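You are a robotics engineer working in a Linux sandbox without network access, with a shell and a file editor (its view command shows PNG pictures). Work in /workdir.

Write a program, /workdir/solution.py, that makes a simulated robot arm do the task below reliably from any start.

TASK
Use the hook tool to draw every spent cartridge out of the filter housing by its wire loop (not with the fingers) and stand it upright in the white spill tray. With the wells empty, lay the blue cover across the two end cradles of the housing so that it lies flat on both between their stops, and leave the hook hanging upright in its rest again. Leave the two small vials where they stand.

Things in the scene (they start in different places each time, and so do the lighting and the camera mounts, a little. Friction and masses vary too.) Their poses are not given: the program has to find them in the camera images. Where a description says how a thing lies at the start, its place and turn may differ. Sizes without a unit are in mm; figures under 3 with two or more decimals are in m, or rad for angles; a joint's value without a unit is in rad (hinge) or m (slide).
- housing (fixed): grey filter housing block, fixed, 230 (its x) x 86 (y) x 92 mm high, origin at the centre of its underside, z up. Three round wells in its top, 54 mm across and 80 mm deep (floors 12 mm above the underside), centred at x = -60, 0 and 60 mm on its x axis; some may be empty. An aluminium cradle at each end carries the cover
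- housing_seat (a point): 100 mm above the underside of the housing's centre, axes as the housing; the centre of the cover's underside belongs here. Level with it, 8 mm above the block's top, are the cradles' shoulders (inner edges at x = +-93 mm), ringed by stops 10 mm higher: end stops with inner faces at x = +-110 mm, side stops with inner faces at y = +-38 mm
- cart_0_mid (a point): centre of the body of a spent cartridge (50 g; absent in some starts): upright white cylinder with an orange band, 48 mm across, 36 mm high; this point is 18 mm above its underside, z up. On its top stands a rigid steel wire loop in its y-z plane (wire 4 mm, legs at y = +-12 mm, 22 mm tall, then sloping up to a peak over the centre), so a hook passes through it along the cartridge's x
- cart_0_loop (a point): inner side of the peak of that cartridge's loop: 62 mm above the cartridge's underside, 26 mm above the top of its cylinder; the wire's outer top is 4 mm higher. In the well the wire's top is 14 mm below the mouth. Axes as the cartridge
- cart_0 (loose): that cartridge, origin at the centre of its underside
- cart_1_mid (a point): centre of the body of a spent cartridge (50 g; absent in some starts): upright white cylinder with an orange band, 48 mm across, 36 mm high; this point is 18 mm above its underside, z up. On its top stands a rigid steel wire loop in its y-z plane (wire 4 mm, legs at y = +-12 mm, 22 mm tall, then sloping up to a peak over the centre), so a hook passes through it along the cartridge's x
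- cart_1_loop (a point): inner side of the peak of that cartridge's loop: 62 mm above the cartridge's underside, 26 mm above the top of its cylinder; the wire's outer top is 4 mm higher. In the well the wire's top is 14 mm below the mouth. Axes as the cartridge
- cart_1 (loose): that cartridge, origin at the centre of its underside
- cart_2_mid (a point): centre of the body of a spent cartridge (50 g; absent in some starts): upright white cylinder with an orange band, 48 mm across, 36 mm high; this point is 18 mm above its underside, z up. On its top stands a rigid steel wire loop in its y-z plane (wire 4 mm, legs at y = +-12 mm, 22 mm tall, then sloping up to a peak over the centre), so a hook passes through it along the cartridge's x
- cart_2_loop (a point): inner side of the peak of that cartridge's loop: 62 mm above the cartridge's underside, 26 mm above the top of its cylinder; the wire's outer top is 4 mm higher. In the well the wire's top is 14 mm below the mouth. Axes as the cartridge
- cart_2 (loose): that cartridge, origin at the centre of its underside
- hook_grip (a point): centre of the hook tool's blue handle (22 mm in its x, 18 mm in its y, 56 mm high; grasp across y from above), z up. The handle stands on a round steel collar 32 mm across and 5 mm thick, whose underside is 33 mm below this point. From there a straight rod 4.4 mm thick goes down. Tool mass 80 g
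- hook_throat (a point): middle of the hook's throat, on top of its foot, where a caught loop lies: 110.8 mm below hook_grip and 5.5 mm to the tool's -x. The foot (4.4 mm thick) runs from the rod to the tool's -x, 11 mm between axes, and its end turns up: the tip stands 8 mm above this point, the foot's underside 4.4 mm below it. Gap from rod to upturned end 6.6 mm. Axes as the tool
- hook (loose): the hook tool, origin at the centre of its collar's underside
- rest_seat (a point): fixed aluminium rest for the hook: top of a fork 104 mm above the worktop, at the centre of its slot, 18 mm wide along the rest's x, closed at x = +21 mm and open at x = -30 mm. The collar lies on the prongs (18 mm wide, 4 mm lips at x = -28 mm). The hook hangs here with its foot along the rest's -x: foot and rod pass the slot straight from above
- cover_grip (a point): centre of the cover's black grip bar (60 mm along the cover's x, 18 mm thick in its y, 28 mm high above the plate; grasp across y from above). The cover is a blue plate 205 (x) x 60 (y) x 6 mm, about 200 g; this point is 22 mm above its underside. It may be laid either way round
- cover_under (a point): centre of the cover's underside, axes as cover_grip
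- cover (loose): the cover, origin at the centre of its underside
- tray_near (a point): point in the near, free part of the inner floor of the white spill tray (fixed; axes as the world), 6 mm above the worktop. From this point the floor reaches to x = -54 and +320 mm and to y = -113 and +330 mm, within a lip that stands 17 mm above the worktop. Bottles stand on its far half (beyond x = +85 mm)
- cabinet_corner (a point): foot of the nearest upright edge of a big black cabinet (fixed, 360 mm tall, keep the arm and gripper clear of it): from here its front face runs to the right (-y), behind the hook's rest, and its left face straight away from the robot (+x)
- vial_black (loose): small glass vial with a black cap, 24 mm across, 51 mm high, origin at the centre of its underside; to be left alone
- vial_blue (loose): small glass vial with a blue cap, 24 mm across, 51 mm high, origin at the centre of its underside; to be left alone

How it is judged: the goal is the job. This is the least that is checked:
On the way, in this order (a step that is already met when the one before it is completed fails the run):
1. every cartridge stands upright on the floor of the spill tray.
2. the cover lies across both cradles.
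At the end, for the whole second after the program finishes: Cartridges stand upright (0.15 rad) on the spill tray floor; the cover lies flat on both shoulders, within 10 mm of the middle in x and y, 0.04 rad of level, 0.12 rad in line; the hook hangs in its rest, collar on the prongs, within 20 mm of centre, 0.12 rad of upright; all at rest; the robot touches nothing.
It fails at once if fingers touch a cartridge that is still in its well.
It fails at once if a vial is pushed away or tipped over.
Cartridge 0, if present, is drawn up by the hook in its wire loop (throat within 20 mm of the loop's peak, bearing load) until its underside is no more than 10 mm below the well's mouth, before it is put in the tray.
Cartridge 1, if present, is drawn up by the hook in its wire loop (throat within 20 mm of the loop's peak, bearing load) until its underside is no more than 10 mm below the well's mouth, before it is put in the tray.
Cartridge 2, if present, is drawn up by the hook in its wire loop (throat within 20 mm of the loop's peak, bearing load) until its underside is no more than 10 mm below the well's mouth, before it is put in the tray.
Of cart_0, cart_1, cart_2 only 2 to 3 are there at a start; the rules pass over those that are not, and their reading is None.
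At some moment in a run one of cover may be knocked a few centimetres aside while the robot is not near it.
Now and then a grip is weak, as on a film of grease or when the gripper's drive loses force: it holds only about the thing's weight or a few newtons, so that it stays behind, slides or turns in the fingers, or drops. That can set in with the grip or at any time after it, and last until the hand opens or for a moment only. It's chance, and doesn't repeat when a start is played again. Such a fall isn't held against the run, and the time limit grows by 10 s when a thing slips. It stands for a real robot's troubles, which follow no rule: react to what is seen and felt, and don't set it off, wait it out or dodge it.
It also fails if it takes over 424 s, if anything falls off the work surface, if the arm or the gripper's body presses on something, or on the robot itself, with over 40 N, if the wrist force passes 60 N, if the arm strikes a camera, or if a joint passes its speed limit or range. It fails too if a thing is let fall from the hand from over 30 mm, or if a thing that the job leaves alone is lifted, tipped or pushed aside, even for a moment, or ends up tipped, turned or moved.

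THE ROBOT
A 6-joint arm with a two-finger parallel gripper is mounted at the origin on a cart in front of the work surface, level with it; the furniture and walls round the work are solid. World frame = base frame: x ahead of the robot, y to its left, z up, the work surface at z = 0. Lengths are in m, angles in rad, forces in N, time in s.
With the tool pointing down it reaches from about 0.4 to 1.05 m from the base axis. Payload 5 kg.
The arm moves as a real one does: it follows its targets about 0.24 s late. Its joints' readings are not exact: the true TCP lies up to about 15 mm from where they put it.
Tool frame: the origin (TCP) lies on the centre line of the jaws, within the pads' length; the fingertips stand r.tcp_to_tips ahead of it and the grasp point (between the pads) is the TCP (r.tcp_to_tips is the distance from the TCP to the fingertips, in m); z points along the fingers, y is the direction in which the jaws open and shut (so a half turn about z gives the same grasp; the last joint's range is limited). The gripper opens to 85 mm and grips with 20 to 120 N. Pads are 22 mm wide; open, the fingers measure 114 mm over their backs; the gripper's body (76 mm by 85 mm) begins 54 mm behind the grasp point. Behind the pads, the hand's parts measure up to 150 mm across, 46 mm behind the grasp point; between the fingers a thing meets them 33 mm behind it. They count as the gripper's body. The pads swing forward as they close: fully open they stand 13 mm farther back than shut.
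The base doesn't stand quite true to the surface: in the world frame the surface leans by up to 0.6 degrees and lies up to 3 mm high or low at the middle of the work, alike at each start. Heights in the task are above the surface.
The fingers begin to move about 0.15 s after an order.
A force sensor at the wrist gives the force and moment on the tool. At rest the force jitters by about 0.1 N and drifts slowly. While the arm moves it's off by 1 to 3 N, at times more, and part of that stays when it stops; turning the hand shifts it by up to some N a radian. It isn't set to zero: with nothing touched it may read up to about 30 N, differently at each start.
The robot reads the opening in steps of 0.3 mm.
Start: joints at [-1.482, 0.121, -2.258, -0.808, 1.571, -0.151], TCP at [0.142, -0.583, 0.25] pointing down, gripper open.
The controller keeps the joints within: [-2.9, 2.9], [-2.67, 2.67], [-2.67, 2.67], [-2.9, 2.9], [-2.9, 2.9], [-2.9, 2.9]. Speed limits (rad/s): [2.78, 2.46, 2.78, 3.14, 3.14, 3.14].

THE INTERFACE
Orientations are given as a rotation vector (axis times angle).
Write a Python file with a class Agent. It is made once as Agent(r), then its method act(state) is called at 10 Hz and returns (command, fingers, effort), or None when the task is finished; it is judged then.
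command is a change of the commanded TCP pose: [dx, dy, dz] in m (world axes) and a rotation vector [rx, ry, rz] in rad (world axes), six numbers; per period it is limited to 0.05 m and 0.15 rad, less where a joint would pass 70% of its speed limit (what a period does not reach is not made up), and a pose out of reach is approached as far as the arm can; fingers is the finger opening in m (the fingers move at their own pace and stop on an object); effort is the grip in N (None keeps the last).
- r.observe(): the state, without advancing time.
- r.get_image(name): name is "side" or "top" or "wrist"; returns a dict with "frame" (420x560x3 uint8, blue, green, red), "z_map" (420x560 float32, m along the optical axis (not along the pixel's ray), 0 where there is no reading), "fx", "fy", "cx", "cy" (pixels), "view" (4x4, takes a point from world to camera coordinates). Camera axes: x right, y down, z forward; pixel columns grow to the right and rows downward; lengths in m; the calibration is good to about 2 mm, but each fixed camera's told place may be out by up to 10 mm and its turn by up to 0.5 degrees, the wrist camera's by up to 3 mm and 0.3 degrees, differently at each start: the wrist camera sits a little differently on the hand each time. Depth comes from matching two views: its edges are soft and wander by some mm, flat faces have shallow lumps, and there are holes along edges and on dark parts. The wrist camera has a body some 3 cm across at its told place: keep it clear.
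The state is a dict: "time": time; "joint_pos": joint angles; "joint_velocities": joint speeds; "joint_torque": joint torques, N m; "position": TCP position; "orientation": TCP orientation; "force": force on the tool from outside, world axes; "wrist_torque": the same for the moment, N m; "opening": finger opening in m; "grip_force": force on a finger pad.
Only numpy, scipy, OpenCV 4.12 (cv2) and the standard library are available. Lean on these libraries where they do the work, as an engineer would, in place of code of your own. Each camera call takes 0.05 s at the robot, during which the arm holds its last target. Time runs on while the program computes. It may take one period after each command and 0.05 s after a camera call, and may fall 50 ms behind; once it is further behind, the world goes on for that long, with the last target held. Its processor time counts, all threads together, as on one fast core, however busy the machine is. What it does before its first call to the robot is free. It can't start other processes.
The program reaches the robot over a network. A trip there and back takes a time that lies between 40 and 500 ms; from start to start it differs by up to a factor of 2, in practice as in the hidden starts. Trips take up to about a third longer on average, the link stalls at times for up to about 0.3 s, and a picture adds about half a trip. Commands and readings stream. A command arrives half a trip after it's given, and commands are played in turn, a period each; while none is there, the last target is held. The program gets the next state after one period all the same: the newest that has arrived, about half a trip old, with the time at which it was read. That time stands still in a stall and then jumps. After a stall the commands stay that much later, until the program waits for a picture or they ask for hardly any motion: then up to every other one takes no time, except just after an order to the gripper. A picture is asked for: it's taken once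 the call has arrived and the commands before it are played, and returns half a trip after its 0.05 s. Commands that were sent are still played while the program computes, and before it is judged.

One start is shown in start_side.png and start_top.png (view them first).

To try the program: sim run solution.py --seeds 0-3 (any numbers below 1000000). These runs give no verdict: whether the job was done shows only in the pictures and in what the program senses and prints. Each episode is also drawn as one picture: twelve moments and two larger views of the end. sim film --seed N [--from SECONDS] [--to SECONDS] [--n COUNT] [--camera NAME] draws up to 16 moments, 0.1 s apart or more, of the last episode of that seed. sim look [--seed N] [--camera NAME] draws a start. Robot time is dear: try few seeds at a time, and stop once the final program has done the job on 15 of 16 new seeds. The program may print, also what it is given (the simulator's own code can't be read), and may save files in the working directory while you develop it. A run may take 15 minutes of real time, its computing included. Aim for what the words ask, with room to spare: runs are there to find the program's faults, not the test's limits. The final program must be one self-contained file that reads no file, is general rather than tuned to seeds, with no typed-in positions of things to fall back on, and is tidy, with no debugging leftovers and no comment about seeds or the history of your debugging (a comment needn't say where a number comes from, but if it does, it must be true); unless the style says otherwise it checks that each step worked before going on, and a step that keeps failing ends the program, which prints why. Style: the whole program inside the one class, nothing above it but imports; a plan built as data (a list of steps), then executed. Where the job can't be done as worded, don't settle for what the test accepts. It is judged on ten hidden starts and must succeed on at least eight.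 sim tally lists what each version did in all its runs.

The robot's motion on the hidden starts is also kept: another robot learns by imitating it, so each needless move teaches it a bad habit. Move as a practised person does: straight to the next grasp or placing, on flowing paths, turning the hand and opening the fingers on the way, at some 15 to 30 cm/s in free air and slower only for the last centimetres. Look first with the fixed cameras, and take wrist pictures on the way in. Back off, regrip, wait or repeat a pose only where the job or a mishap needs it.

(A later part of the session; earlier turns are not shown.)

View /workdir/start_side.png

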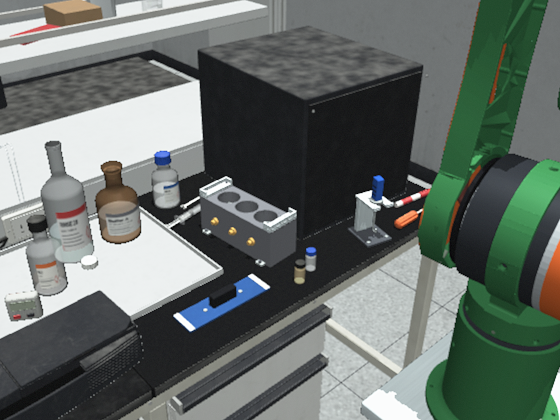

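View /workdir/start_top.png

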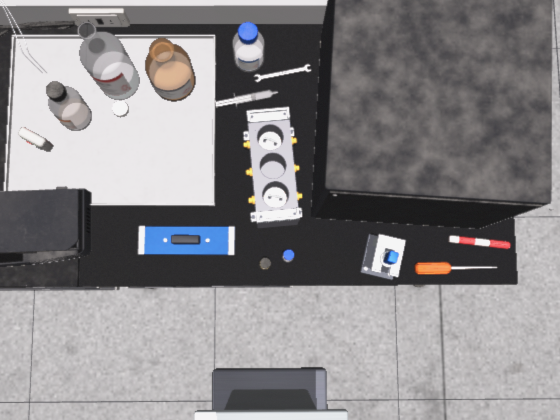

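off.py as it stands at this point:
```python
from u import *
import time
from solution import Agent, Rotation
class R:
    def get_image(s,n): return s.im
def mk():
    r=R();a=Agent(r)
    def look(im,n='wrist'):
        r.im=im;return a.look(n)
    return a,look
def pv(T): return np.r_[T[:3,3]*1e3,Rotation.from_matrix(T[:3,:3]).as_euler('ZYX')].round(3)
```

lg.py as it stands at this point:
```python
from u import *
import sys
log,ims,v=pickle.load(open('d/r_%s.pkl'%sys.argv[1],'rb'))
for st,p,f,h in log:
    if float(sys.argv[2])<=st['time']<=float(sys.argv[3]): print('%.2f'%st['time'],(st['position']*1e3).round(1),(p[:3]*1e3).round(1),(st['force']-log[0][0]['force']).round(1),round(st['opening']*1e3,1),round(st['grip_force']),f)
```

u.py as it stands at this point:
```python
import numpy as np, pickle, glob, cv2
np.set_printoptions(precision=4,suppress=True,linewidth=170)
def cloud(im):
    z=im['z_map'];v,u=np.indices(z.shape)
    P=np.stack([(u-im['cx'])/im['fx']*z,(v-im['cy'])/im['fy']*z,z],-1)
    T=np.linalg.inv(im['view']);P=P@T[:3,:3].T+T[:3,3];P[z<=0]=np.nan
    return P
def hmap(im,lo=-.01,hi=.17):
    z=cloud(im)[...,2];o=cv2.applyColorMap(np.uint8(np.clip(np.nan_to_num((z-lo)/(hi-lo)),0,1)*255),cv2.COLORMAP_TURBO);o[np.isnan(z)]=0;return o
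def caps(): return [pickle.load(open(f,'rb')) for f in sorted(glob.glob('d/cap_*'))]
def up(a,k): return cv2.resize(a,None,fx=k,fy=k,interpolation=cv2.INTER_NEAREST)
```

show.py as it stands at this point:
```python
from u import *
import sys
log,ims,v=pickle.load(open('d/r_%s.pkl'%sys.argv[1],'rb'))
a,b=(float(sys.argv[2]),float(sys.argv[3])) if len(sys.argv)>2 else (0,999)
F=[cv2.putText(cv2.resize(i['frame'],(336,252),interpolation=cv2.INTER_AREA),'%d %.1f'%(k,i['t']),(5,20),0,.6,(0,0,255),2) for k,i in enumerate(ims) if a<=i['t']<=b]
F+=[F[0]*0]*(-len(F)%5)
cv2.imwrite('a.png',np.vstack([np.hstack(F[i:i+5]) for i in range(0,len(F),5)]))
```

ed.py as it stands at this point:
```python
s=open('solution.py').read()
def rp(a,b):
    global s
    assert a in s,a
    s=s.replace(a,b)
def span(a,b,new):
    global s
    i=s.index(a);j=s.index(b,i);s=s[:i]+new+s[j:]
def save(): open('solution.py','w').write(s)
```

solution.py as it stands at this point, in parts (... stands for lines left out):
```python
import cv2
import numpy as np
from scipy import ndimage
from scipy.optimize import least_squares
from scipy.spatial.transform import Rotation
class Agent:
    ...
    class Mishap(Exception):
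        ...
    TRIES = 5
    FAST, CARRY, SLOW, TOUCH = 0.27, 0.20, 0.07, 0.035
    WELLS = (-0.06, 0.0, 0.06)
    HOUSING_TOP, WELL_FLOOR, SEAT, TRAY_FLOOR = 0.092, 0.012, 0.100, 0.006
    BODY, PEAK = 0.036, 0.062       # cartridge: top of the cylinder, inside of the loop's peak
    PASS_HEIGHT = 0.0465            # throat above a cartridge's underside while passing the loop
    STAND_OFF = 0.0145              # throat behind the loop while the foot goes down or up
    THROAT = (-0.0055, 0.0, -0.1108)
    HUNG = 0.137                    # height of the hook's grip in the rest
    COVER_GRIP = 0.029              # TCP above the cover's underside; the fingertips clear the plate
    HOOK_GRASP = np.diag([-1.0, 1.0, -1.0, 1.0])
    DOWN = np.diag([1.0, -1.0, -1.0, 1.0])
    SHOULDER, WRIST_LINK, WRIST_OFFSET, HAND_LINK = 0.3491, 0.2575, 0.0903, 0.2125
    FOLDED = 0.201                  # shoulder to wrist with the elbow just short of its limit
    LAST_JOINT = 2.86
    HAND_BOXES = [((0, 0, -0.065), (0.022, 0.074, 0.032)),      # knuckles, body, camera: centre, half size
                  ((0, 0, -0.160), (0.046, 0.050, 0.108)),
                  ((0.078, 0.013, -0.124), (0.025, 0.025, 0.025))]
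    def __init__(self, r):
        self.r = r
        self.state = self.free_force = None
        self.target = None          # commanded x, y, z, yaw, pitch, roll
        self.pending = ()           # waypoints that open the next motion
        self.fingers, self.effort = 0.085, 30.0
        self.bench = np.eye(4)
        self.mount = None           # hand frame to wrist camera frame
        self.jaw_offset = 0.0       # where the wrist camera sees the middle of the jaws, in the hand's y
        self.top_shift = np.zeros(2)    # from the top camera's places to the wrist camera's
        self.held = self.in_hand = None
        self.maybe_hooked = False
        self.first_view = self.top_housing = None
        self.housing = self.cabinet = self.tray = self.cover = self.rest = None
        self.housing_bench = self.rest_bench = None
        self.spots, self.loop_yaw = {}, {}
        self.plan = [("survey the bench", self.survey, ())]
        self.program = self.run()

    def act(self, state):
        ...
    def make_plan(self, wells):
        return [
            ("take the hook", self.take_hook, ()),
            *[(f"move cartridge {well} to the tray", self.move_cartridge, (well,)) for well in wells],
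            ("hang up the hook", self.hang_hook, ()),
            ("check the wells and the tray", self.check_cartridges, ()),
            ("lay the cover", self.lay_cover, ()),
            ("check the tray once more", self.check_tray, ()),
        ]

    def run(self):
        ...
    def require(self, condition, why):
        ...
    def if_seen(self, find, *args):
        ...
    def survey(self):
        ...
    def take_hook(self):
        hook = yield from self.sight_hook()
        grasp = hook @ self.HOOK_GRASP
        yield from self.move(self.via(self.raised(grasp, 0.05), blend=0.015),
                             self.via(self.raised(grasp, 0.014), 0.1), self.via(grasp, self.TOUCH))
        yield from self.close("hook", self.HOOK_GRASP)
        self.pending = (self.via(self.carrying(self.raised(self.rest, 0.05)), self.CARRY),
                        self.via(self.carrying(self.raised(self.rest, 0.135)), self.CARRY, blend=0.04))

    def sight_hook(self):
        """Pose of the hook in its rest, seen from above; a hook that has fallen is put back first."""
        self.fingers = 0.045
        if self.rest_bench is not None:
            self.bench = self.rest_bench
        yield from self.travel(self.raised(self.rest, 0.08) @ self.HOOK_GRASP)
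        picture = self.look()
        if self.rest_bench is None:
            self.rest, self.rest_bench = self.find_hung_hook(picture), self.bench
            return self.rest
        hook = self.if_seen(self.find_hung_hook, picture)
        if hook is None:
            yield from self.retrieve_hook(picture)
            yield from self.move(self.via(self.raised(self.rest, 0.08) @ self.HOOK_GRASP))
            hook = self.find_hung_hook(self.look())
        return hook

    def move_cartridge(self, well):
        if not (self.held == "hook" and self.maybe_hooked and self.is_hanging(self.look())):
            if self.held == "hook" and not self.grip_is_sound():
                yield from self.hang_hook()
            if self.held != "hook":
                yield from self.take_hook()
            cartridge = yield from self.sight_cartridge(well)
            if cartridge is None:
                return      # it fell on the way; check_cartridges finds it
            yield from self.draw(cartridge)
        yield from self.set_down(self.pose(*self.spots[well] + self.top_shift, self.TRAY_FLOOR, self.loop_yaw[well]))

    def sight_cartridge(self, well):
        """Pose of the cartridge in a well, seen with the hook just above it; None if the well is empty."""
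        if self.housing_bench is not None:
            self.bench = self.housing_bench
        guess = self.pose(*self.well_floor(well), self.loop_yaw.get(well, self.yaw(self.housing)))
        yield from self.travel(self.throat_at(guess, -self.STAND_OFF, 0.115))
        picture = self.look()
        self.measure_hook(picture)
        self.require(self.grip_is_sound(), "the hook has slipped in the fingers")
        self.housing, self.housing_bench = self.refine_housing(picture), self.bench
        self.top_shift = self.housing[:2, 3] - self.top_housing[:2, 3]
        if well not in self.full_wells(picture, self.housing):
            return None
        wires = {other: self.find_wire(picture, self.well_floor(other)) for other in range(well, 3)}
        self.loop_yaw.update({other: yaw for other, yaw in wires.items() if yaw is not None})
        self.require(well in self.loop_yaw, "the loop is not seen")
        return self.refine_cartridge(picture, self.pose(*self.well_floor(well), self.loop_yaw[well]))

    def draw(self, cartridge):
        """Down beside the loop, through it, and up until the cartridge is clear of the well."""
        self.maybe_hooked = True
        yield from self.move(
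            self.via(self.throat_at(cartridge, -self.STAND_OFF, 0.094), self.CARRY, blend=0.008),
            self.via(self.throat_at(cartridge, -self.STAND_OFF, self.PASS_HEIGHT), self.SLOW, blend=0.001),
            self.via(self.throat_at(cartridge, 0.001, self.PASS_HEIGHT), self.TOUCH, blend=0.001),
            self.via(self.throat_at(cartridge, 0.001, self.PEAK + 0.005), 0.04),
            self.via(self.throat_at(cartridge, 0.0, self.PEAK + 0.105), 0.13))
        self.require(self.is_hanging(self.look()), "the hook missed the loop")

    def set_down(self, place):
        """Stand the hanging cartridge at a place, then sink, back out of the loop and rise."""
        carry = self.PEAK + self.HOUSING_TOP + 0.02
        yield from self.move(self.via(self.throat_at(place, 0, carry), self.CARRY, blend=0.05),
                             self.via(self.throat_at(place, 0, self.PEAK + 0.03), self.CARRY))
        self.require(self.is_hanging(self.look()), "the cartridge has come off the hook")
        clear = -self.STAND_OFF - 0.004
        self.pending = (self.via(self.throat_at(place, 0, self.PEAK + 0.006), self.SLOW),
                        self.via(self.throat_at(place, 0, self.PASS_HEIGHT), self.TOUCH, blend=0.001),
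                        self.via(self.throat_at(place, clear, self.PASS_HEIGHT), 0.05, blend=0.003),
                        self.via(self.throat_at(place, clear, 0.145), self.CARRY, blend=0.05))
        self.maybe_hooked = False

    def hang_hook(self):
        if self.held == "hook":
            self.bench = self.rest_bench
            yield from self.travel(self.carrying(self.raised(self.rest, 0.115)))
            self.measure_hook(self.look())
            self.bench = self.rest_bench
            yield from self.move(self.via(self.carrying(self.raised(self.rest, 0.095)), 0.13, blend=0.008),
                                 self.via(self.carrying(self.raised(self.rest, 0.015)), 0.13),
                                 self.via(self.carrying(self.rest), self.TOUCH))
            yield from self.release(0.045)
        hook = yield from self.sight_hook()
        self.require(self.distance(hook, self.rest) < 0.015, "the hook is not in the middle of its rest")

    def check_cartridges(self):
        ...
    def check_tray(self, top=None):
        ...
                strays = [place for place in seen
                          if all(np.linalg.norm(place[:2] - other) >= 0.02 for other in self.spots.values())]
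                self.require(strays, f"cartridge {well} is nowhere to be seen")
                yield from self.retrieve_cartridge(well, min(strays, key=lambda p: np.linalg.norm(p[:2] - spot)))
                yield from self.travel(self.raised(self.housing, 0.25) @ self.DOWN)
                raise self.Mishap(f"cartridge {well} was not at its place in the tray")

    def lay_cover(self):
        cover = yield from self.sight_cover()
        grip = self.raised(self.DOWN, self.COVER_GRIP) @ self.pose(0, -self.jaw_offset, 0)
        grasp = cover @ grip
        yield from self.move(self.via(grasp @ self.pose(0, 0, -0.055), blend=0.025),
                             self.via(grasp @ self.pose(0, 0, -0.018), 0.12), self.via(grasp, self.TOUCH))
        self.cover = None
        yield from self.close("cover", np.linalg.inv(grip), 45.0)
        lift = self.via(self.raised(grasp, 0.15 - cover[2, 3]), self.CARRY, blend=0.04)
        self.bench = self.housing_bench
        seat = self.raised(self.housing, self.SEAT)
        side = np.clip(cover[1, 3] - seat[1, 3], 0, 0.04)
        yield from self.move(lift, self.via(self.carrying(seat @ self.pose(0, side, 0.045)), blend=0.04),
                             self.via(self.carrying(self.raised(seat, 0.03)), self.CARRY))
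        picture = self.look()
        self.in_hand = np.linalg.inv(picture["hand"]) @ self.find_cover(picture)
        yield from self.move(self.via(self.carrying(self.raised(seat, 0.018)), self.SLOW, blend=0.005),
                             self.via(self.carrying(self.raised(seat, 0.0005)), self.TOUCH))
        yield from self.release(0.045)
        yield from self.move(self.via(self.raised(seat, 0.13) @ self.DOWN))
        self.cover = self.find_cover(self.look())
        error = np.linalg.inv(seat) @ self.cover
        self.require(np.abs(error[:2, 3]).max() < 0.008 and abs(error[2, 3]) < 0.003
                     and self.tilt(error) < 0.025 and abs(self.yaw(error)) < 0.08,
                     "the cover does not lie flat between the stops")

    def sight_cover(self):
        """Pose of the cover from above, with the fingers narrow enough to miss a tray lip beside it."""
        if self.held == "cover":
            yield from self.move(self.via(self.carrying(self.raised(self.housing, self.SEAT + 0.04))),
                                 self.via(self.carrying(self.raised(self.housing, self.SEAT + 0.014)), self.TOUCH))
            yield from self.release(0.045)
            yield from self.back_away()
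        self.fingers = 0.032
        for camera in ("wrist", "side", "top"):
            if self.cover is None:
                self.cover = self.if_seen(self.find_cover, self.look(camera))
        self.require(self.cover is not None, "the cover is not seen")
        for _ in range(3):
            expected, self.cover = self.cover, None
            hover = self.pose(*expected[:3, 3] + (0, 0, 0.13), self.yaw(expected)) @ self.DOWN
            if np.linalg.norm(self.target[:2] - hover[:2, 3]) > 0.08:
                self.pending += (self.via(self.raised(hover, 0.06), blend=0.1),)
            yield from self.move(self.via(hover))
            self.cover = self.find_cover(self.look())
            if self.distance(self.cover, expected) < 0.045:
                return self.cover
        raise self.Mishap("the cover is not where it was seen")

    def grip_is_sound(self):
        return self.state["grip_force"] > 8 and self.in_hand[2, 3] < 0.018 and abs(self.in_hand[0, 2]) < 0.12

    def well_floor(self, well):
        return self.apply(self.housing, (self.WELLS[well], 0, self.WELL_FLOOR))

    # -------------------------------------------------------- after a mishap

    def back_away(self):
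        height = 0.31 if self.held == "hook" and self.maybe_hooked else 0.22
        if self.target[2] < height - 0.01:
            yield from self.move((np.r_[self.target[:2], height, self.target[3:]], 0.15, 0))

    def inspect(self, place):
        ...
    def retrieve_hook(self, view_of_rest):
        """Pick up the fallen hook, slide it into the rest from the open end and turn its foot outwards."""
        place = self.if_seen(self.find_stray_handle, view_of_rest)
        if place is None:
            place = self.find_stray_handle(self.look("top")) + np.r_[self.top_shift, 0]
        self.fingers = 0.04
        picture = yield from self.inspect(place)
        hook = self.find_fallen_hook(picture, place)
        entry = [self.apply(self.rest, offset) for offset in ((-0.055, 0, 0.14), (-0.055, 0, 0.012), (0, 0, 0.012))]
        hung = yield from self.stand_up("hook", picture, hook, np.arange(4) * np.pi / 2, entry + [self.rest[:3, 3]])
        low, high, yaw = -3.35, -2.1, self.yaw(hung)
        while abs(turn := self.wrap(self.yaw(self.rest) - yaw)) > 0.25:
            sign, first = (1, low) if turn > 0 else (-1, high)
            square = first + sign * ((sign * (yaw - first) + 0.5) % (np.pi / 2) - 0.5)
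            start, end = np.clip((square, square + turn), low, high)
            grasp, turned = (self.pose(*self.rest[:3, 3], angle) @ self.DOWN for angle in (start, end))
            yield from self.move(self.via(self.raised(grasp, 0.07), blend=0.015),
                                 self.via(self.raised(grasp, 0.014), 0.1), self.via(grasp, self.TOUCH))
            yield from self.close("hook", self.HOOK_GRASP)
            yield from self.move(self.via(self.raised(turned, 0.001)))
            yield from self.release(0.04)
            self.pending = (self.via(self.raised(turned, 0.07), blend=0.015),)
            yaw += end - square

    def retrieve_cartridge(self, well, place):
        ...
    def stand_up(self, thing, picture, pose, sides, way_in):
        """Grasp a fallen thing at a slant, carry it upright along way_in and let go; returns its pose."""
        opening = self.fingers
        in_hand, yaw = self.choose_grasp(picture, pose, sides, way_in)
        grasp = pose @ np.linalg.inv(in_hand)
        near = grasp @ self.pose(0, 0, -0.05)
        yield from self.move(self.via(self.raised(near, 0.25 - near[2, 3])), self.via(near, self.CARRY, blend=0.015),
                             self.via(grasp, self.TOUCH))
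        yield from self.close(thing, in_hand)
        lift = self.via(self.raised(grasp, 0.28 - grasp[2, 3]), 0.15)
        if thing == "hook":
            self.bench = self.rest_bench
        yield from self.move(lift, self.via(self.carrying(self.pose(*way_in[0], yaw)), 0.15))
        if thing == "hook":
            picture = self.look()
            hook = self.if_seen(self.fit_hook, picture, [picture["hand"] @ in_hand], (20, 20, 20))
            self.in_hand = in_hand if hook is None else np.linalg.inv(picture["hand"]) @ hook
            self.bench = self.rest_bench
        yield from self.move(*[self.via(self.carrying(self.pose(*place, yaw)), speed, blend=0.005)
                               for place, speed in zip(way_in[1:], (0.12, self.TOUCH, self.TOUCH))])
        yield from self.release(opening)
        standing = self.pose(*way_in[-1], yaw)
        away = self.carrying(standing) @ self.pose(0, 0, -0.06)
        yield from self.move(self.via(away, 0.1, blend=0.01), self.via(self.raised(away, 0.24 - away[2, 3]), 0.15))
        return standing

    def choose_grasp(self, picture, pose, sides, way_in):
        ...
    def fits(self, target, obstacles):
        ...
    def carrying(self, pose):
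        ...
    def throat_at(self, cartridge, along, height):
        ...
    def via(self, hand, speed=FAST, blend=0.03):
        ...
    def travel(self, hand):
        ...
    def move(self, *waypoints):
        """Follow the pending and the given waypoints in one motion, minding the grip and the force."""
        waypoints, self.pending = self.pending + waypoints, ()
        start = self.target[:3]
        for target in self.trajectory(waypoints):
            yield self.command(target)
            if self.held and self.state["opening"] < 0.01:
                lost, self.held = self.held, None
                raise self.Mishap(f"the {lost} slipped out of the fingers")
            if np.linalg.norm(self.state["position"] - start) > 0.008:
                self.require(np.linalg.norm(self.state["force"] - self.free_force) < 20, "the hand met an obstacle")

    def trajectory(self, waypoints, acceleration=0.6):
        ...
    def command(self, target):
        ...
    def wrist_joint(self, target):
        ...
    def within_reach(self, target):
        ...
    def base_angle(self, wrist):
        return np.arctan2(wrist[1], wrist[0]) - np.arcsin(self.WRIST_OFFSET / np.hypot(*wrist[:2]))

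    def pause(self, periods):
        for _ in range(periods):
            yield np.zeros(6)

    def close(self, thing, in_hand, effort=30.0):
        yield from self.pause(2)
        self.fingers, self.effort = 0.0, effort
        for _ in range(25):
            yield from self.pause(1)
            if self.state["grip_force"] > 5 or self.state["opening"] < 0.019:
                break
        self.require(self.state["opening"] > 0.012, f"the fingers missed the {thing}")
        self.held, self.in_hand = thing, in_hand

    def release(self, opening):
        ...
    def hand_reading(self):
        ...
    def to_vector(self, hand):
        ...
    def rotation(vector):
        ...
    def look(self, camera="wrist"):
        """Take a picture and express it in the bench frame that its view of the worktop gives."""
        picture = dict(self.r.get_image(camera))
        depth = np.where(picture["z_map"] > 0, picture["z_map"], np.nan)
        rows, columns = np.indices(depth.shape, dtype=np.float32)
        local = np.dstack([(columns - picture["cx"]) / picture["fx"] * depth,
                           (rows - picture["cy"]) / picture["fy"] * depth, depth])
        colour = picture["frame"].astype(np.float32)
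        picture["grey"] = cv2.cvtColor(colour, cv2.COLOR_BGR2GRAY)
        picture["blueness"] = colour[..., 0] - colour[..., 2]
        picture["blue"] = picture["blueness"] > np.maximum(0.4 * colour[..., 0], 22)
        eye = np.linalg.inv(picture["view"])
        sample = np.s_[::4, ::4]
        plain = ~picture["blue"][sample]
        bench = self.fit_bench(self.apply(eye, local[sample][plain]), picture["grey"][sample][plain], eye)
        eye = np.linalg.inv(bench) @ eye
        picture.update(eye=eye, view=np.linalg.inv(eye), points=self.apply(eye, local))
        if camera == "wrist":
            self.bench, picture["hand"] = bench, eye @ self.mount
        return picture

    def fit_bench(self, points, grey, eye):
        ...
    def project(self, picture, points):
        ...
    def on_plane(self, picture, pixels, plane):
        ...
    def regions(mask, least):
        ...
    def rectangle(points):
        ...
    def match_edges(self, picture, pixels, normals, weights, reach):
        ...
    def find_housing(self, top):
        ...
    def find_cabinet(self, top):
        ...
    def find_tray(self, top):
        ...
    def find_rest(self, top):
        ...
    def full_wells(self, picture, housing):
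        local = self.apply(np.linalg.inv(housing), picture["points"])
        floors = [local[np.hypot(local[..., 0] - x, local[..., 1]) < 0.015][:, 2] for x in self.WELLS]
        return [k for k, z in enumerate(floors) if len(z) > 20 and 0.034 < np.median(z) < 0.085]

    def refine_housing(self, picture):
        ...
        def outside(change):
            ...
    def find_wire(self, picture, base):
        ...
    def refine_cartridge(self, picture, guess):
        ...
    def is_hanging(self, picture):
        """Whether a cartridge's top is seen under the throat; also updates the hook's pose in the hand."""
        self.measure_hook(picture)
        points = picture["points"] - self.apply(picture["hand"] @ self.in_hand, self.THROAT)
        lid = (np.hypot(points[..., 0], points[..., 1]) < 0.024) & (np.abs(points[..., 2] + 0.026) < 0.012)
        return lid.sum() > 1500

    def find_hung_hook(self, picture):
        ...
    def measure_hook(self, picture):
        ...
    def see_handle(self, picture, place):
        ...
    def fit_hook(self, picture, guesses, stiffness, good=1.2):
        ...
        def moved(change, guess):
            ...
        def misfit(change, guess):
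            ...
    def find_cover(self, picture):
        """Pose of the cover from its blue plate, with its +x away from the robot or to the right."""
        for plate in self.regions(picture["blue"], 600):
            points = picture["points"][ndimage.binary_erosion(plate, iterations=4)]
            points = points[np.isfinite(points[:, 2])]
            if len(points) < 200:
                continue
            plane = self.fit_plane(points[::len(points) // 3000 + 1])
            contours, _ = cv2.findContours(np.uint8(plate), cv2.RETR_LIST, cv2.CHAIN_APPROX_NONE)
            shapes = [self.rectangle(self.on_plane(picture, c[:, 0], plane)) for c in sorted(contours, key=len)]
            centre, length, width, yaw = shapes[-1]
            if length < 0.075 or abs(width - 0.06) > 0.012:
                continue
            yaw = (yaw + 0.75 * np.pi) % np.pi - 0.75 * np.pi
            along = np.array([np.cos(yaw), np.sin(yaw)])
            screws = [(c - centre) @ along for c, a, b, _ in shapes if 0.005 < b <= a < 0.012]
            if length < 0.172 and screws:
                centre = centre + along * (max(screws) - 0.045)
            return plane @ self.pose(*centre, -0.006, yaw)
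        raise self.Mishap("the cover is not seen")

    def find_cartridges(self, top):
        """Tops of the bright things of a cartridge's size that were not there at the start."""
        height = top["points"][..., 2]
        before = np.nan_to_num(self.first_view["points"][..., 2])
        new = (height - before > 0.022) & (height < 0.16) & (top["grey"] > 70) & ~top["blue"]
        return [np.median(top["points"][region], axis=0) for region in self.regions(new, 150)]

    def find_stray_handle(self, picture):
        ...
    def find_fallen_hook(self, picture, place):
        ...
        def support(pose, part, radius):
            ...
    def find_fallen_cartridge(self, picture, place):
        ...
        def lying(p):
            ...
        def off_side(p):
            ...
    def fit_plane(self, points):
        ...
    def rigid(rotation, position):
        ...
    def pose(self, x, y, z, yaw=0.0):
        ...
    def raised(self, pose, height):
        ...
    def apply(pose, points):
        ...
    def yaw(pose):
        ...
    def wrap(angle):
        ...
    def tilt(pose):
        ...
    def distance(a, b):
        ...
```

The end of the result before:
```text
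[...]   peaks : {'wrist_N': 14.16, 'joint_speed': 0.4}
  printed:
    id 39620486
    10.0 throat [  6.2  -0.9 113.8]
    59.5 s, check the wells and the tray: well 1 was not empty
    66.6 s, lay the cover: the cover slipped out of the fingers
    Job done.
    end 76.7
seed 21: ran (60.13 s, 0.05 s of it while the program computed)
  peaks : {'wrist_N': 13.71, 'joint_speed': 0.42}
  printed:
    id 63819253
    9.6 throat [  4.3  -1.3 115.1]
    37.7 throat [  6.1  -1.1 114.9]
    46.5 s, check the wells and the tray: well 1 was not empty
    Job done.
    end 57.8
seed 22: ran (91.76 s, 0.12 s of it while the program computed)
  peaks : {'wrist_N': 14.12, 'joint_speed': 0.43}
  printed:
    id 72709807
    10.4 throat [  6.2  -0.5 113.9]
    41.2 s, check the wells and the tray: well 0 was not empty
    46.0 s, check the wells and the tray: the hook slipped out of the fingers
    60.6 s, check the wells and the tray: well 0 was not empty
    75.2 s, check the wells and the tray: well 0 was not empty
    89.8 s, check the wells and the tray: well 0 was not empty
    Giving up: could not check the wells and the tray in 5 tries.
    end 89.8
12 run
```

```bash
cd /workdir; cat > t8.py <<'E'
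from off import *
for f in sorted(glob.glob('d/r_*')):
    log,ims,v=pickle.load(open(f,'rb'));a,look=mk();a.mount=v['mount']
    T=[look(i,'top') for i in ims if i['name']=='top'];H=a.find_housing(T[0]);o=[];a.first_view=T[0];tr=a.find_tray(T[0])
    for t in T[:2]:
        L=a.apply(np.linalg.inv(H),t['points'])
        o.append([int(1e3*np.percentile(L[np.hypot(L[...,0]-x,L[...,1])<.02][:,2],10)) for x in a.WELLS])
    print(f,o,[(1e3*(p[:2]-tr)).astype(int).tolist() for p in a.find_cartridges(T[-1])])
    for k in range(1,len(log)):
        if log[k][3] and not log[k-1][3]:t0=log[k][0]['time']
        if log[k-1][3] and not log[k][3] and log[k][0]['opening']<.01:
            print('     lost',log[k-1][3],'at',round(log[k][0]['time'],1),'after',round(log[k][0]['time']-t0,1),log[k][0]['position'],[round(l[0]['grip_force']) for l in log[k-14:k]])
E
python3 t8.py; python3 lg.py 29014858 46.2 47.3 | head -20;python3 -c "
from u import *
for id in('29014858','61326159'):
  log,ims,v=pickle.load(open('d/r_%s.pkl'%id,'rb'))
  for s,p,f,h in log:
    F=s['force']-log[0][0]['force']
    if np.linalg.norm(F)>15:print(id,s['time'],s['position'],F,h,s['opening'])
"; python3 show.py 61326159 30 80
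```

View /workdir/a.png

```text
d/r_10164989.pkl [[44, 44, 45], [9, 11, 9]] [[64, 134], [66, 203], [66, 57], [-475, -79]]
d/r_23698170.pkl [[46, 47, 48], [5, 12, 11]] [[59, 56], [56, 202], [58, 129]]
d/r_24527254.pkl [[46, 44, 46], [10, 8, 8]] [[46, 203], [44, 58], [50, 132]]
     lost cover at 52.4 after 0.9 [0.4485 0.2662 0.0751] [0, 0, 0, 0, 0, 44, 46, 21, 4, 4, 4, 3, 3, 0]
d/r_29014858.pkl [[47, 44, 47], [10, 42, 9]] [[72, 129], [74, 56], [73, 204]]
d/r_29335573.pkl [[44, 43, 48], [44, 10, 48]] [[-473, -153], [72, 135]]
     lost hook at 49.7 after 1.1 [ 0.4581 -0.2204  0.2041] [0, 0, 0, 34, 35, 12, 4, 4, 4, 4, 4, 4, 2, 4]
d/r_29390632.pkl [[44, 44, 45], [11, 45, 11]] [[75, 207], [70, 63], [72, 134]]
d/r_29413635.pkl [[44, 46, 47], [9, 45, 8]] [[72, 62], [72, 136], [69, 208], [334, 409]]
d/r_34421340.pkl [[47, 10, 43], [9, 11, 7]] [[75, 60], [74, 135], [-458, -701], [-334, -127]]
d/r_37886423.pkl [[43, 9, 44], [7, 12, 9]] [[48, 139], [-470, -185], [51, 65]]
d/r_37886548.pkl [[10, 47, 44], [8, 9, 9]] [[-477, -136], [59, 125], [59, 45]]
d/r_37886647.pkl [[44, 43, 9], [8, 6, 13]] [[62, 52], [66, 130], [-474, -141]]
d/r_37887571.pkl [[45, 45, 48], [7, 9, 13]] [[62, 206], [65, 55], [62, 135]]
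d/r_39620486.pkl [[48, 49, 46], [12, 45, 9]] [[73, 204], [68, 58], [69, 132], [-474, -117]]
     lost cover at 66.6 after 0.9 [0.482  0.173  0.0715] [0, 0, 0, 0, 0, 45, 45, 46, 11, 10, 10, 9, 7, 8]
d/r_5914404.pkl [[9, 43, 43], [6, 7, 7]] [[56, 47], [53, 120]]
d/r_59554225.pkl [[46, 42, 11], [9, 44, 10]] [[69, 133], [67, 60]]
d/r_61326159.pkl [[44, 9, 47], [9, 8, 43]] [[74, 65], [72, 134]]
     lost cover at 62.2 after 1.6 [0.5167 0.231  0.1798] [46, 46, 46, 45, 44, 44, 44, 44, 44, 44, 44, 44, 21, 9]
     lost cover at 68.2 after 0.9 [0.5161 0.229  0.0681] [0, 0, 0, 0, 0, 1, 44, 46, 17, 10, 9, 9, 8, 5]
d/r_61902491.pkl [[42, 49, 47], [5, 48, 6]] [[75, 59], [74, 205]]
d/r_63819253.pkl [[7, 46, 43], [7, 46, 9]] [[69, 57], [71, 132]]
d/r_6663674.pkl [[43, 44, 46], [44, 9, 46]] [[69, 133], [-49, 154]]
     lost hook at 32.6 after 1.1 [ 0.464  -0.1944  0.2239] [0, 0, 1, 34, 35, 21, 2, 2, 2, 2, 2, 1, 2, 0]
     lost hook at 51.3 after 1.0 [ 0.4637 -0.194   0.2015] [0, 0, 0, 0, 34, 33, 4, 2, 2, 2, 2, 2, 1, 2]
d/r_72709807.pkl [[43, 39, 11], [45, 5, 10]] [[68, 59]]
     lost hook at 46.0 after 1.1 [ 0.4622 -0.1663  0.2181] [0, 0, 0, 34, 34, 21, 5, 4, 4, 4, 4, 3, 3, 0]
d/r_7739414.pkl [[47, 48, 45], [7, 10, 11]] [[48, 129], [50, 56], [50, 204]]
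d/r_8031070.pkl [[45, 44, 45], [8, 6, 9]] [[59, 124], [56, 199], [55, 53], [-154, 43]]
d/r_9210557.pkl [[10, 44, 43], [10, 7, 5]] [[56, 52], [56, 126]]
46.24 [630.6  34.3 178.5] [631.6  34.1 209.7] [ 0.  -0.3 -0.9] 17.9 10 0.0
46.35 [631.   33.8 179.4] [631.3  34.2 222.4] [-0.2 -0.4 -1. ] 17.9 10 0.0
46.45 [631.3  33.7 182.8] [631.   34.4 235. ] [ 0.1 -0.3 -1.1] 17.9 10 0.0
46.54 [631.7  33.7 187.5] [630.6  34.5 247.7] [-0.5  0.  -0.5] 17.9 10 0.0
46.66 [631.8  33.7 194.5] [630.3  34.6 260.4] [-0.4 -0.3 -1.4] 17.9 10 0.0
46.76 [631.5  33.7 202.2] [629.9  34.7 273.1] [ 0.   0.1 -1.7] 17.6 37 0.0
46.86 [631.4  33.7 213.1] [629.6  34.8 285.6] [-0.2 -0.3 -1.7] 17.6 37 0.0
46.95 [631.6  33.7 224.8] [629.4  34.9 294.1] [-0.1 -0.4 -1.3] 17.6 37 0.0
47.05 [631.5  33.7 237.8] [629.3  34.9 297. ] [-0.6 -0.6 -1.8] 17.6 37 0.0
47.14 [631.2  33.7 249.4] [629.8  38.5 297.1] [-0.4 -0.1 -1.5] 17.6 37 0.0
29014858 64.9 [0.5595 0.2345 0.0336] [-34.8331  -9.1344  28.6699] cover 0.017095
29014858 64.9833 [0.5595 0.2345 0.0336] [-34.7328  -9.3909  28.5603] cover 0.017095
29014858 65.1083 [0.5595 0.2345 0.0336] [-34.738   -9.3608  28.4786] cover 0.017095
29014858 65.2 [0.5595 0.2345 0.0336] [-34.6107  -9.3813  28.5923] cover 0.017095
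29014858 65.3 [0.5595 0.2345 0.0336] [-34.3257  -9.2341  26.4694] cover 0.017095
61326159 73.2167 [0.5117 0.2289 0.0367] [-1.7692 -0.6539 14.9595] cover 0.017095
```

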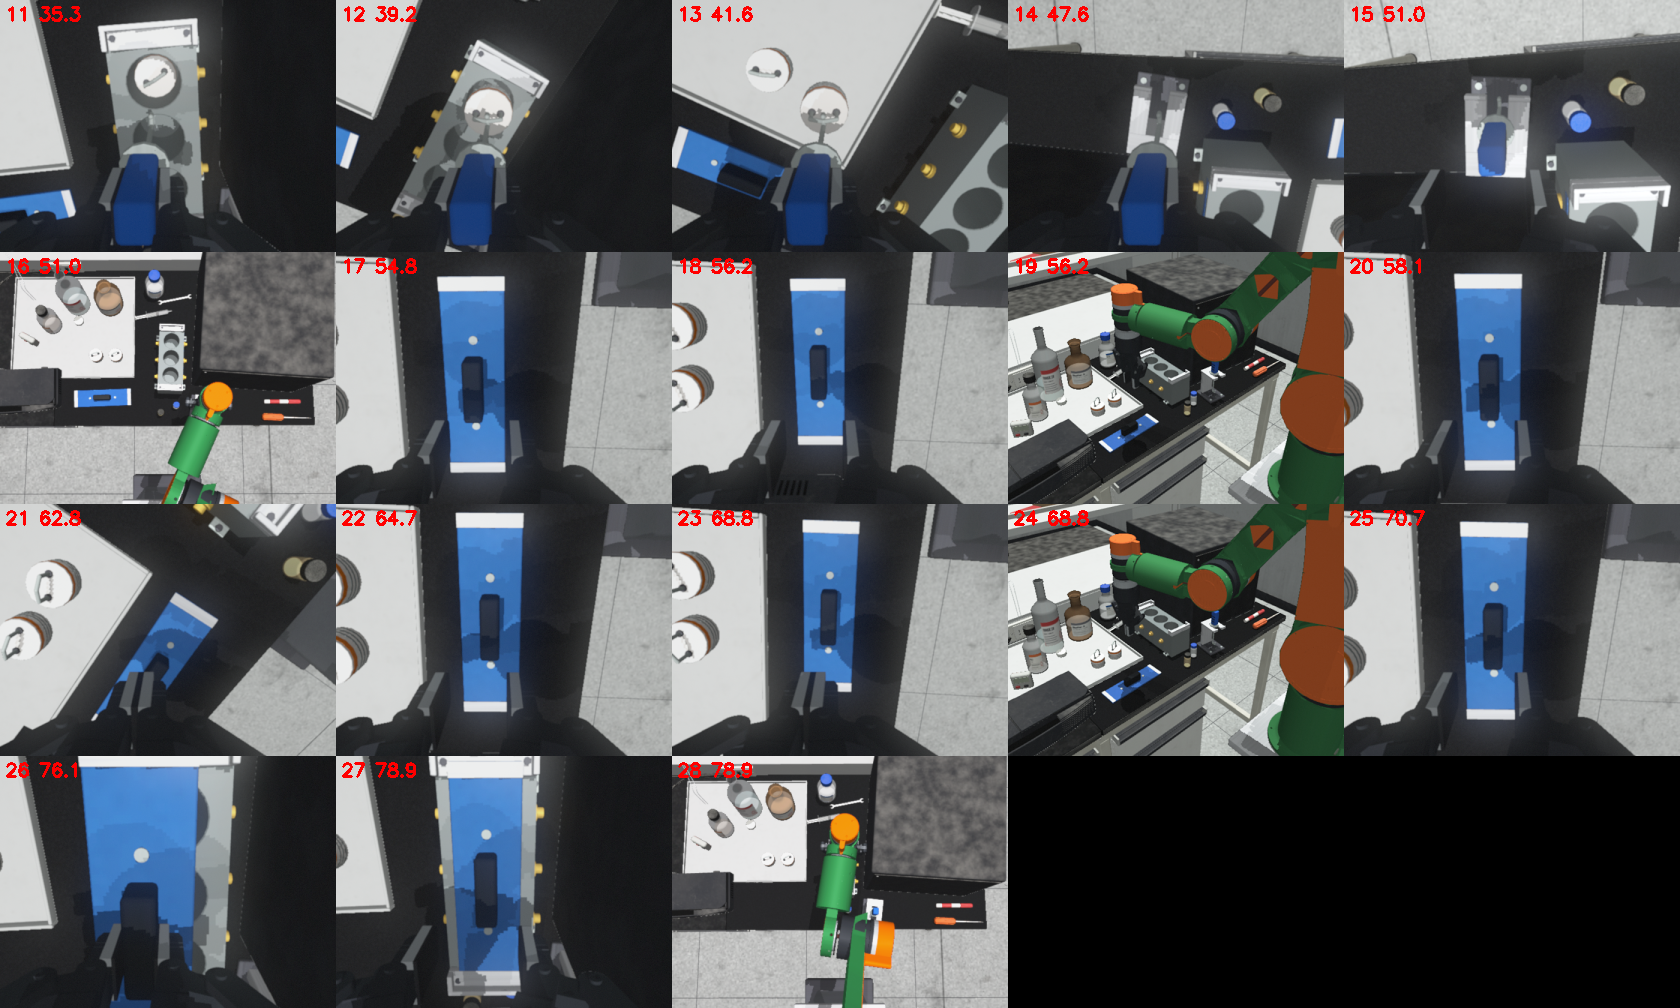

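```bash
cd /workdir; python3 - <<'E'
from ed import *
rp("""        floors = [local[np.hypot(local[..., 0] - x, local[..., 1]) < 0.015][:, 2] for x in self.WELLS]
        return [k for k, z in enumerate(floors) if len(z) > 20 and 0.034 < np.median(z) < 0.085]""",
"""        local = local[local[..., 2] < 0.08]
        floors = [local[np.hypot(local[:, 0] - x, local[:, 1]) < 0.02, 2] for x in self.WELLS]
        return [k for k, z in enumerate(floors) if len(z) > 100 and np.percentile(z, 10) > 0.028]""")
span("    def move_cartridge","    def sight_cartridge",'''    def move_cartridge(self, well):
        if (yield from self.unload()) == well:
            return
        if self.held == "hook" and not self.grip_is_sound():
            yield from self.hang_hook()
        if self.held != "hook":
            yield from self.take_hook()
        cartridge = yield from self.sight_cartridge(well)
        if cartridge is not None:       # else it fell on the way, and check_tray finds it
            yield from self.draw(well, cartridge)
            yield from self.set_down(well)

''')
rp("""        self.measure_hook(picture)
        self.require(self.grip_is_sound()""","""        self.hooked = None
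        self.measure_hook(picture)
        self.require(self.grip_is_sound()""")
rp("def draw(self, cartridge)","def draw(self, well, cartridge)");rp("self.maybe_hooked = True","self.hooked = well")
rp('''    def set_down(self, place):
        """Stand the hanging cartridge at a place, then sink, back out of the loop and rise."""
''','''    def set_down(self, well):
        """Stand the hanging cartridge on its spot, then sink, back out of the loop and rise."""
        place = self.pose(*self.spots[well] + self.top_shift, self.TRAY_FLOOR, self.loop_yaw[well])
''')
rp("""        self.maybe_hooked = False

    def hang_hook(self):
""","""
    def hang_hook(self):
        yield from self.unload()
""")
rp("""            self.measure_hook(self.look())
""","""            self.hooked = None
            self.measure_hook(self.look())
""")
rp("        self.maybe_hooked = False\n","        self.hooked = None          # the cartridge whose loop the hook may be in\n")
span("    def back_away","        if self.target[2] <",'''    def unload(self):
        """Set down a cartridge that a broken-off motion left on the hook; returns its well."""
        if self.held == "hook" and self.hooked is not None and not self.pending and self.is_hanging(self.look()):
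            yield from self.set_down(self.hooked)
            return self.hooked
        return None

    def back_away(self):
        self.require(self.held in (None, "hook", "cover"), f"the {self.held} could not be stood up")
        height = 0.31 if self.held == "hook" and self.hooked is not None else 0.25 if self.held == "hook" else 0.21
''')
rp('''yield from self.stand_up("hook",''','''yield from self.stand_up("fallen hook",''')
rp('if thing == "hook":','if thing == "fallen hook":')
rp('''            yield from self.close("hook", self.HOOK_GRASP)
            yield from self.move(self.via(self.raised(turned''','''            yield from self.close("fallen hook", self.HOOK_GRASP)
            yield from self.move(self.via(self.raised(turned''')
rp("yield from self.close(thing, in_hand)","yield from self.close(thing, in_hand, 45.0)")
rp("in_hand, effort=30.0","in_hand, effort=24.0");rp("0.085, 30.0","0.085, 24.0")
rp("""        return self.state["grip_force"] > 8 and self""","""        return self.grip_is_firm() and self""")
rp("    def grip_is_sound",'''    def grip_is_firm(self):
        return self.state["grip_force"] > 0.65 * self.effort

    def grip_is_sound''')
rp("""        start = self.target[:3]
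        for target in self.trajectory(waypoints):
            yield self.command(target)
""","""        start, targets = self.target[:3], self.trajectory(waypoints)
        touchdown = targets[:, 2].argmin() if any(w[1] == self.TOUCH for w in waypoints) else 0
        for k, target in enumerate(targets):
            was_firm = self.grip_is_firm()
            yield self.command(target)
""")
rp("""            if np.linalg.norm(self.state["position"] - start)""","""            if self.held in ("hook", "cover") and was_firm and (k < touchdown or target[1] < self.cabinet[1]):
                self.require(self.grip_is_firm(), f"the grip on the {self.held} gave way")
            if np.linalg.norm(self.state["position"] - start)""")
span("    def lay_cover","        picture = self.look()\n        self.in_hand = np.linalg.inv(picture[\"hand\"]) @ self.find_cover",'''    def take_cover(self):
        cover = yield from self.sight_cover()
        grip = self.raised(self.DOWN, self.COVER_GRIP) @ self.pose(0, -self.jaw_offset, 0)
        far_edge = cover[0, 3] + np.abs(cover[0, :2]) @ (0.1025, 0.03)
        # Beside the tray's lip the closing fingers must draw the cover away from it, not jam it.
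        shy = 0.0035 if abs(self.tray[0] + self.top_shift[0] - far_edge) < 0.025 else 0.0
        grasp = self.pose(-shy, 0, 0) @ cover @ grip
        yield from self.move(self.via(grasp @ self.pose(0, 0, -0.055), blend=0.025),
                             self.via(grasp @ self.pose(0, 0, -0.018), 0.12), self.via(grasp, self.TOUCH))
        self.cover = None
        yield from self.close("cover", np.linalg.inv(grip), 40.0)
        lift = self.via(self.raised(grasp, 0.15 - cover[2, 3]), self.CARRY, blend=0.04)
        self.bench = self.housing_bench
        beside = self.housing @ self.pose(0, np.clip(cover[1, 3] - self.housing[1, 3], 0, 0.04), self.SEAT + 0.045)
        self.pending = (lift, self.via(self.carrying(beside), blend=0.04))

    def lay_cover(self):
        if self.held != "cover":
            yield from self.take_cover()
        seat = self.raised(self.housing, self.SEAT)
        yield from self.move(self.via(self.carrying(self.raised(seat, 0.03)), self.CARRY))
''')
span('        if self.held == "cover":\n            yield from self.move','        self.fingers = 0.032','')
rp('''            ("lay the cover", self''','''            ("take the cover", self.take_cover, ()),
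            ("lay the cover", self''')
rp("""        for plate in self.regions(picture["blue"], 600):
            points = picture["points"][ndimage.binary_erosion(plate, iterations=4)]""","""        blueness = picture["blueness"]
        for plate in self.regions(picture["blue"] & (blueness > 0.27 * np.percentile(blueness, 99.7)), 600):
            points = picture["points"][ndimage.binary_erosion(plate, iterations=4)]""")
rp("np.maximum(0.4 * colour[..., 0], 22)","np.maximum(0.33 * colour[..., 0], 24)")
rp("""(height < 0.16) & (top["grey"] > 70) & ~top["blue"]""","""(height > 0.02) & (height < 0.16) & (top["grey"] > 80) & ~top["blue"]""")
save()
E
cat > t9.py <<'E'
from off import *
for f in sorted(glob.glob('d/r_*')):
    log,ims,v=pickle.load(open(f,'rb'));a,look=mk();a.mount=v['mount'];o=[]
    tops=[k for k,i in enumerate(ims) if i['name']=='top']
    for k,im in enumerate(ims):
        if k<2 or im['name']!='wrist':continue
        st,tg,fi,h=log[im['n']-1]
        if h=='hook' or tg[1]<-.08:continue
        p=look(im);C=a.if_seen(a.find_cover,p)
        if C is None:o.append('%d:NONE'%k);continue
        if h=='cover':o.append('held'+str((np.linalg.inv(p['hand'])@C)[:3,3].round(4)*1e3))
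        elif C[2,3]>.05:o.append('seat'+str(pv(np.linalg.inv(v['housing'])@C).round(2)))
        else:o.append('z%.1f'%(C[2,3]*1e3))
    print(f[4:-4],*o)
E
python3 t9.py
```

```text
10164989 z-0.0 held[-1.   1.1 31. ] seat[  0.52  -0.38 100.36   0.     0.     0.  ]
23698170 z-0.0 held[-0.4 -1.9 31.3] seat[ 0.38  0.19 99.57 -0.    0.    0.  ]
24527254 z-0.1 z-0.1 held[-0.9  0.8 31.5] seat[ 0.59 -0.66 99.66  0.    0.    0.  ]
29014858 z-0.0 held[-0.3  0.6 31.4] seat[ -0.07  -0.47 100.25   0.    -0.    -0.  ]
29335573
29390632 z-0.0 held[-0.1 -0.4 31.2] seat[  0.39  -0.22 100.31  -0.     0.    -0.  ]
29413635 z-0.0 held[ 0.1  0.6 31.5] seat[  0.35  -0.28 100.26  -0.    -0.     0.  ]
34421340 z-0.0 held[-0.5  0.2 31.6] seat[ 0.02 -0.44 99.9   0.    0.    0.  ]
37886423 z-0.1 held[ 0.9 -2.  32.2] seat[ 0.72 -0.01 99.89  0.    0.    0.  ]
37886548 z-0.0 held[ -2.5  -3.  144.5] held[ -0.6  -4.  143.2]
37886647 z-0.0 held[  1.9   1.4 144.7] held[ -0.5  -2.2 143.3]
37887571 z-0.0 held[ -1.3  -0.6 143.2]
39620486 z-0.0 z-0.0 z-0.1 held[-0.4  0.2 32.1] seat[ 0.32 -0.21 99.92  0.   -0.   -0.  ]
5914404 z-0.0 held[-0.6 -1.  30.9] seat[ 0.51 -0.3  99.94  0.    0.    0.  ]
59554225 z-0.1 held[-0.2 -2.8 32.3] seat[ -0.26  -1.22 100.14  -0.    -0.    -0.  ]
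61326159 z0.0 z0.0 z0.0 z-0.1 z-0.0 z0.0 z0.0 held[-0.4 -0.6 31.9] seat[ 0.46 -0.45 99.94  0.   -0.    0.  ]
61902491
63819253 z-0.1 held[-0.4  0.  32.5] seat[ 0.81 -0.79 99.57  0.    0.   -0.  ]
6663674
72709807
7739414 z-0.0 held[-0.1 -0.2 30.5] seat[ -0.33  -0.19 100.35  -0.    -0.     0.  ]
8031070 z-0.2 held[ 0.  -1.  31.6] seat[  0.38  -0.34 100.    -0.    -0.     0.  ]
9210557 z0.0 held[ 0.2  0.8 30.7] seat[  0.3   -0.38 100.18   0.    -0.     0.  ]
```

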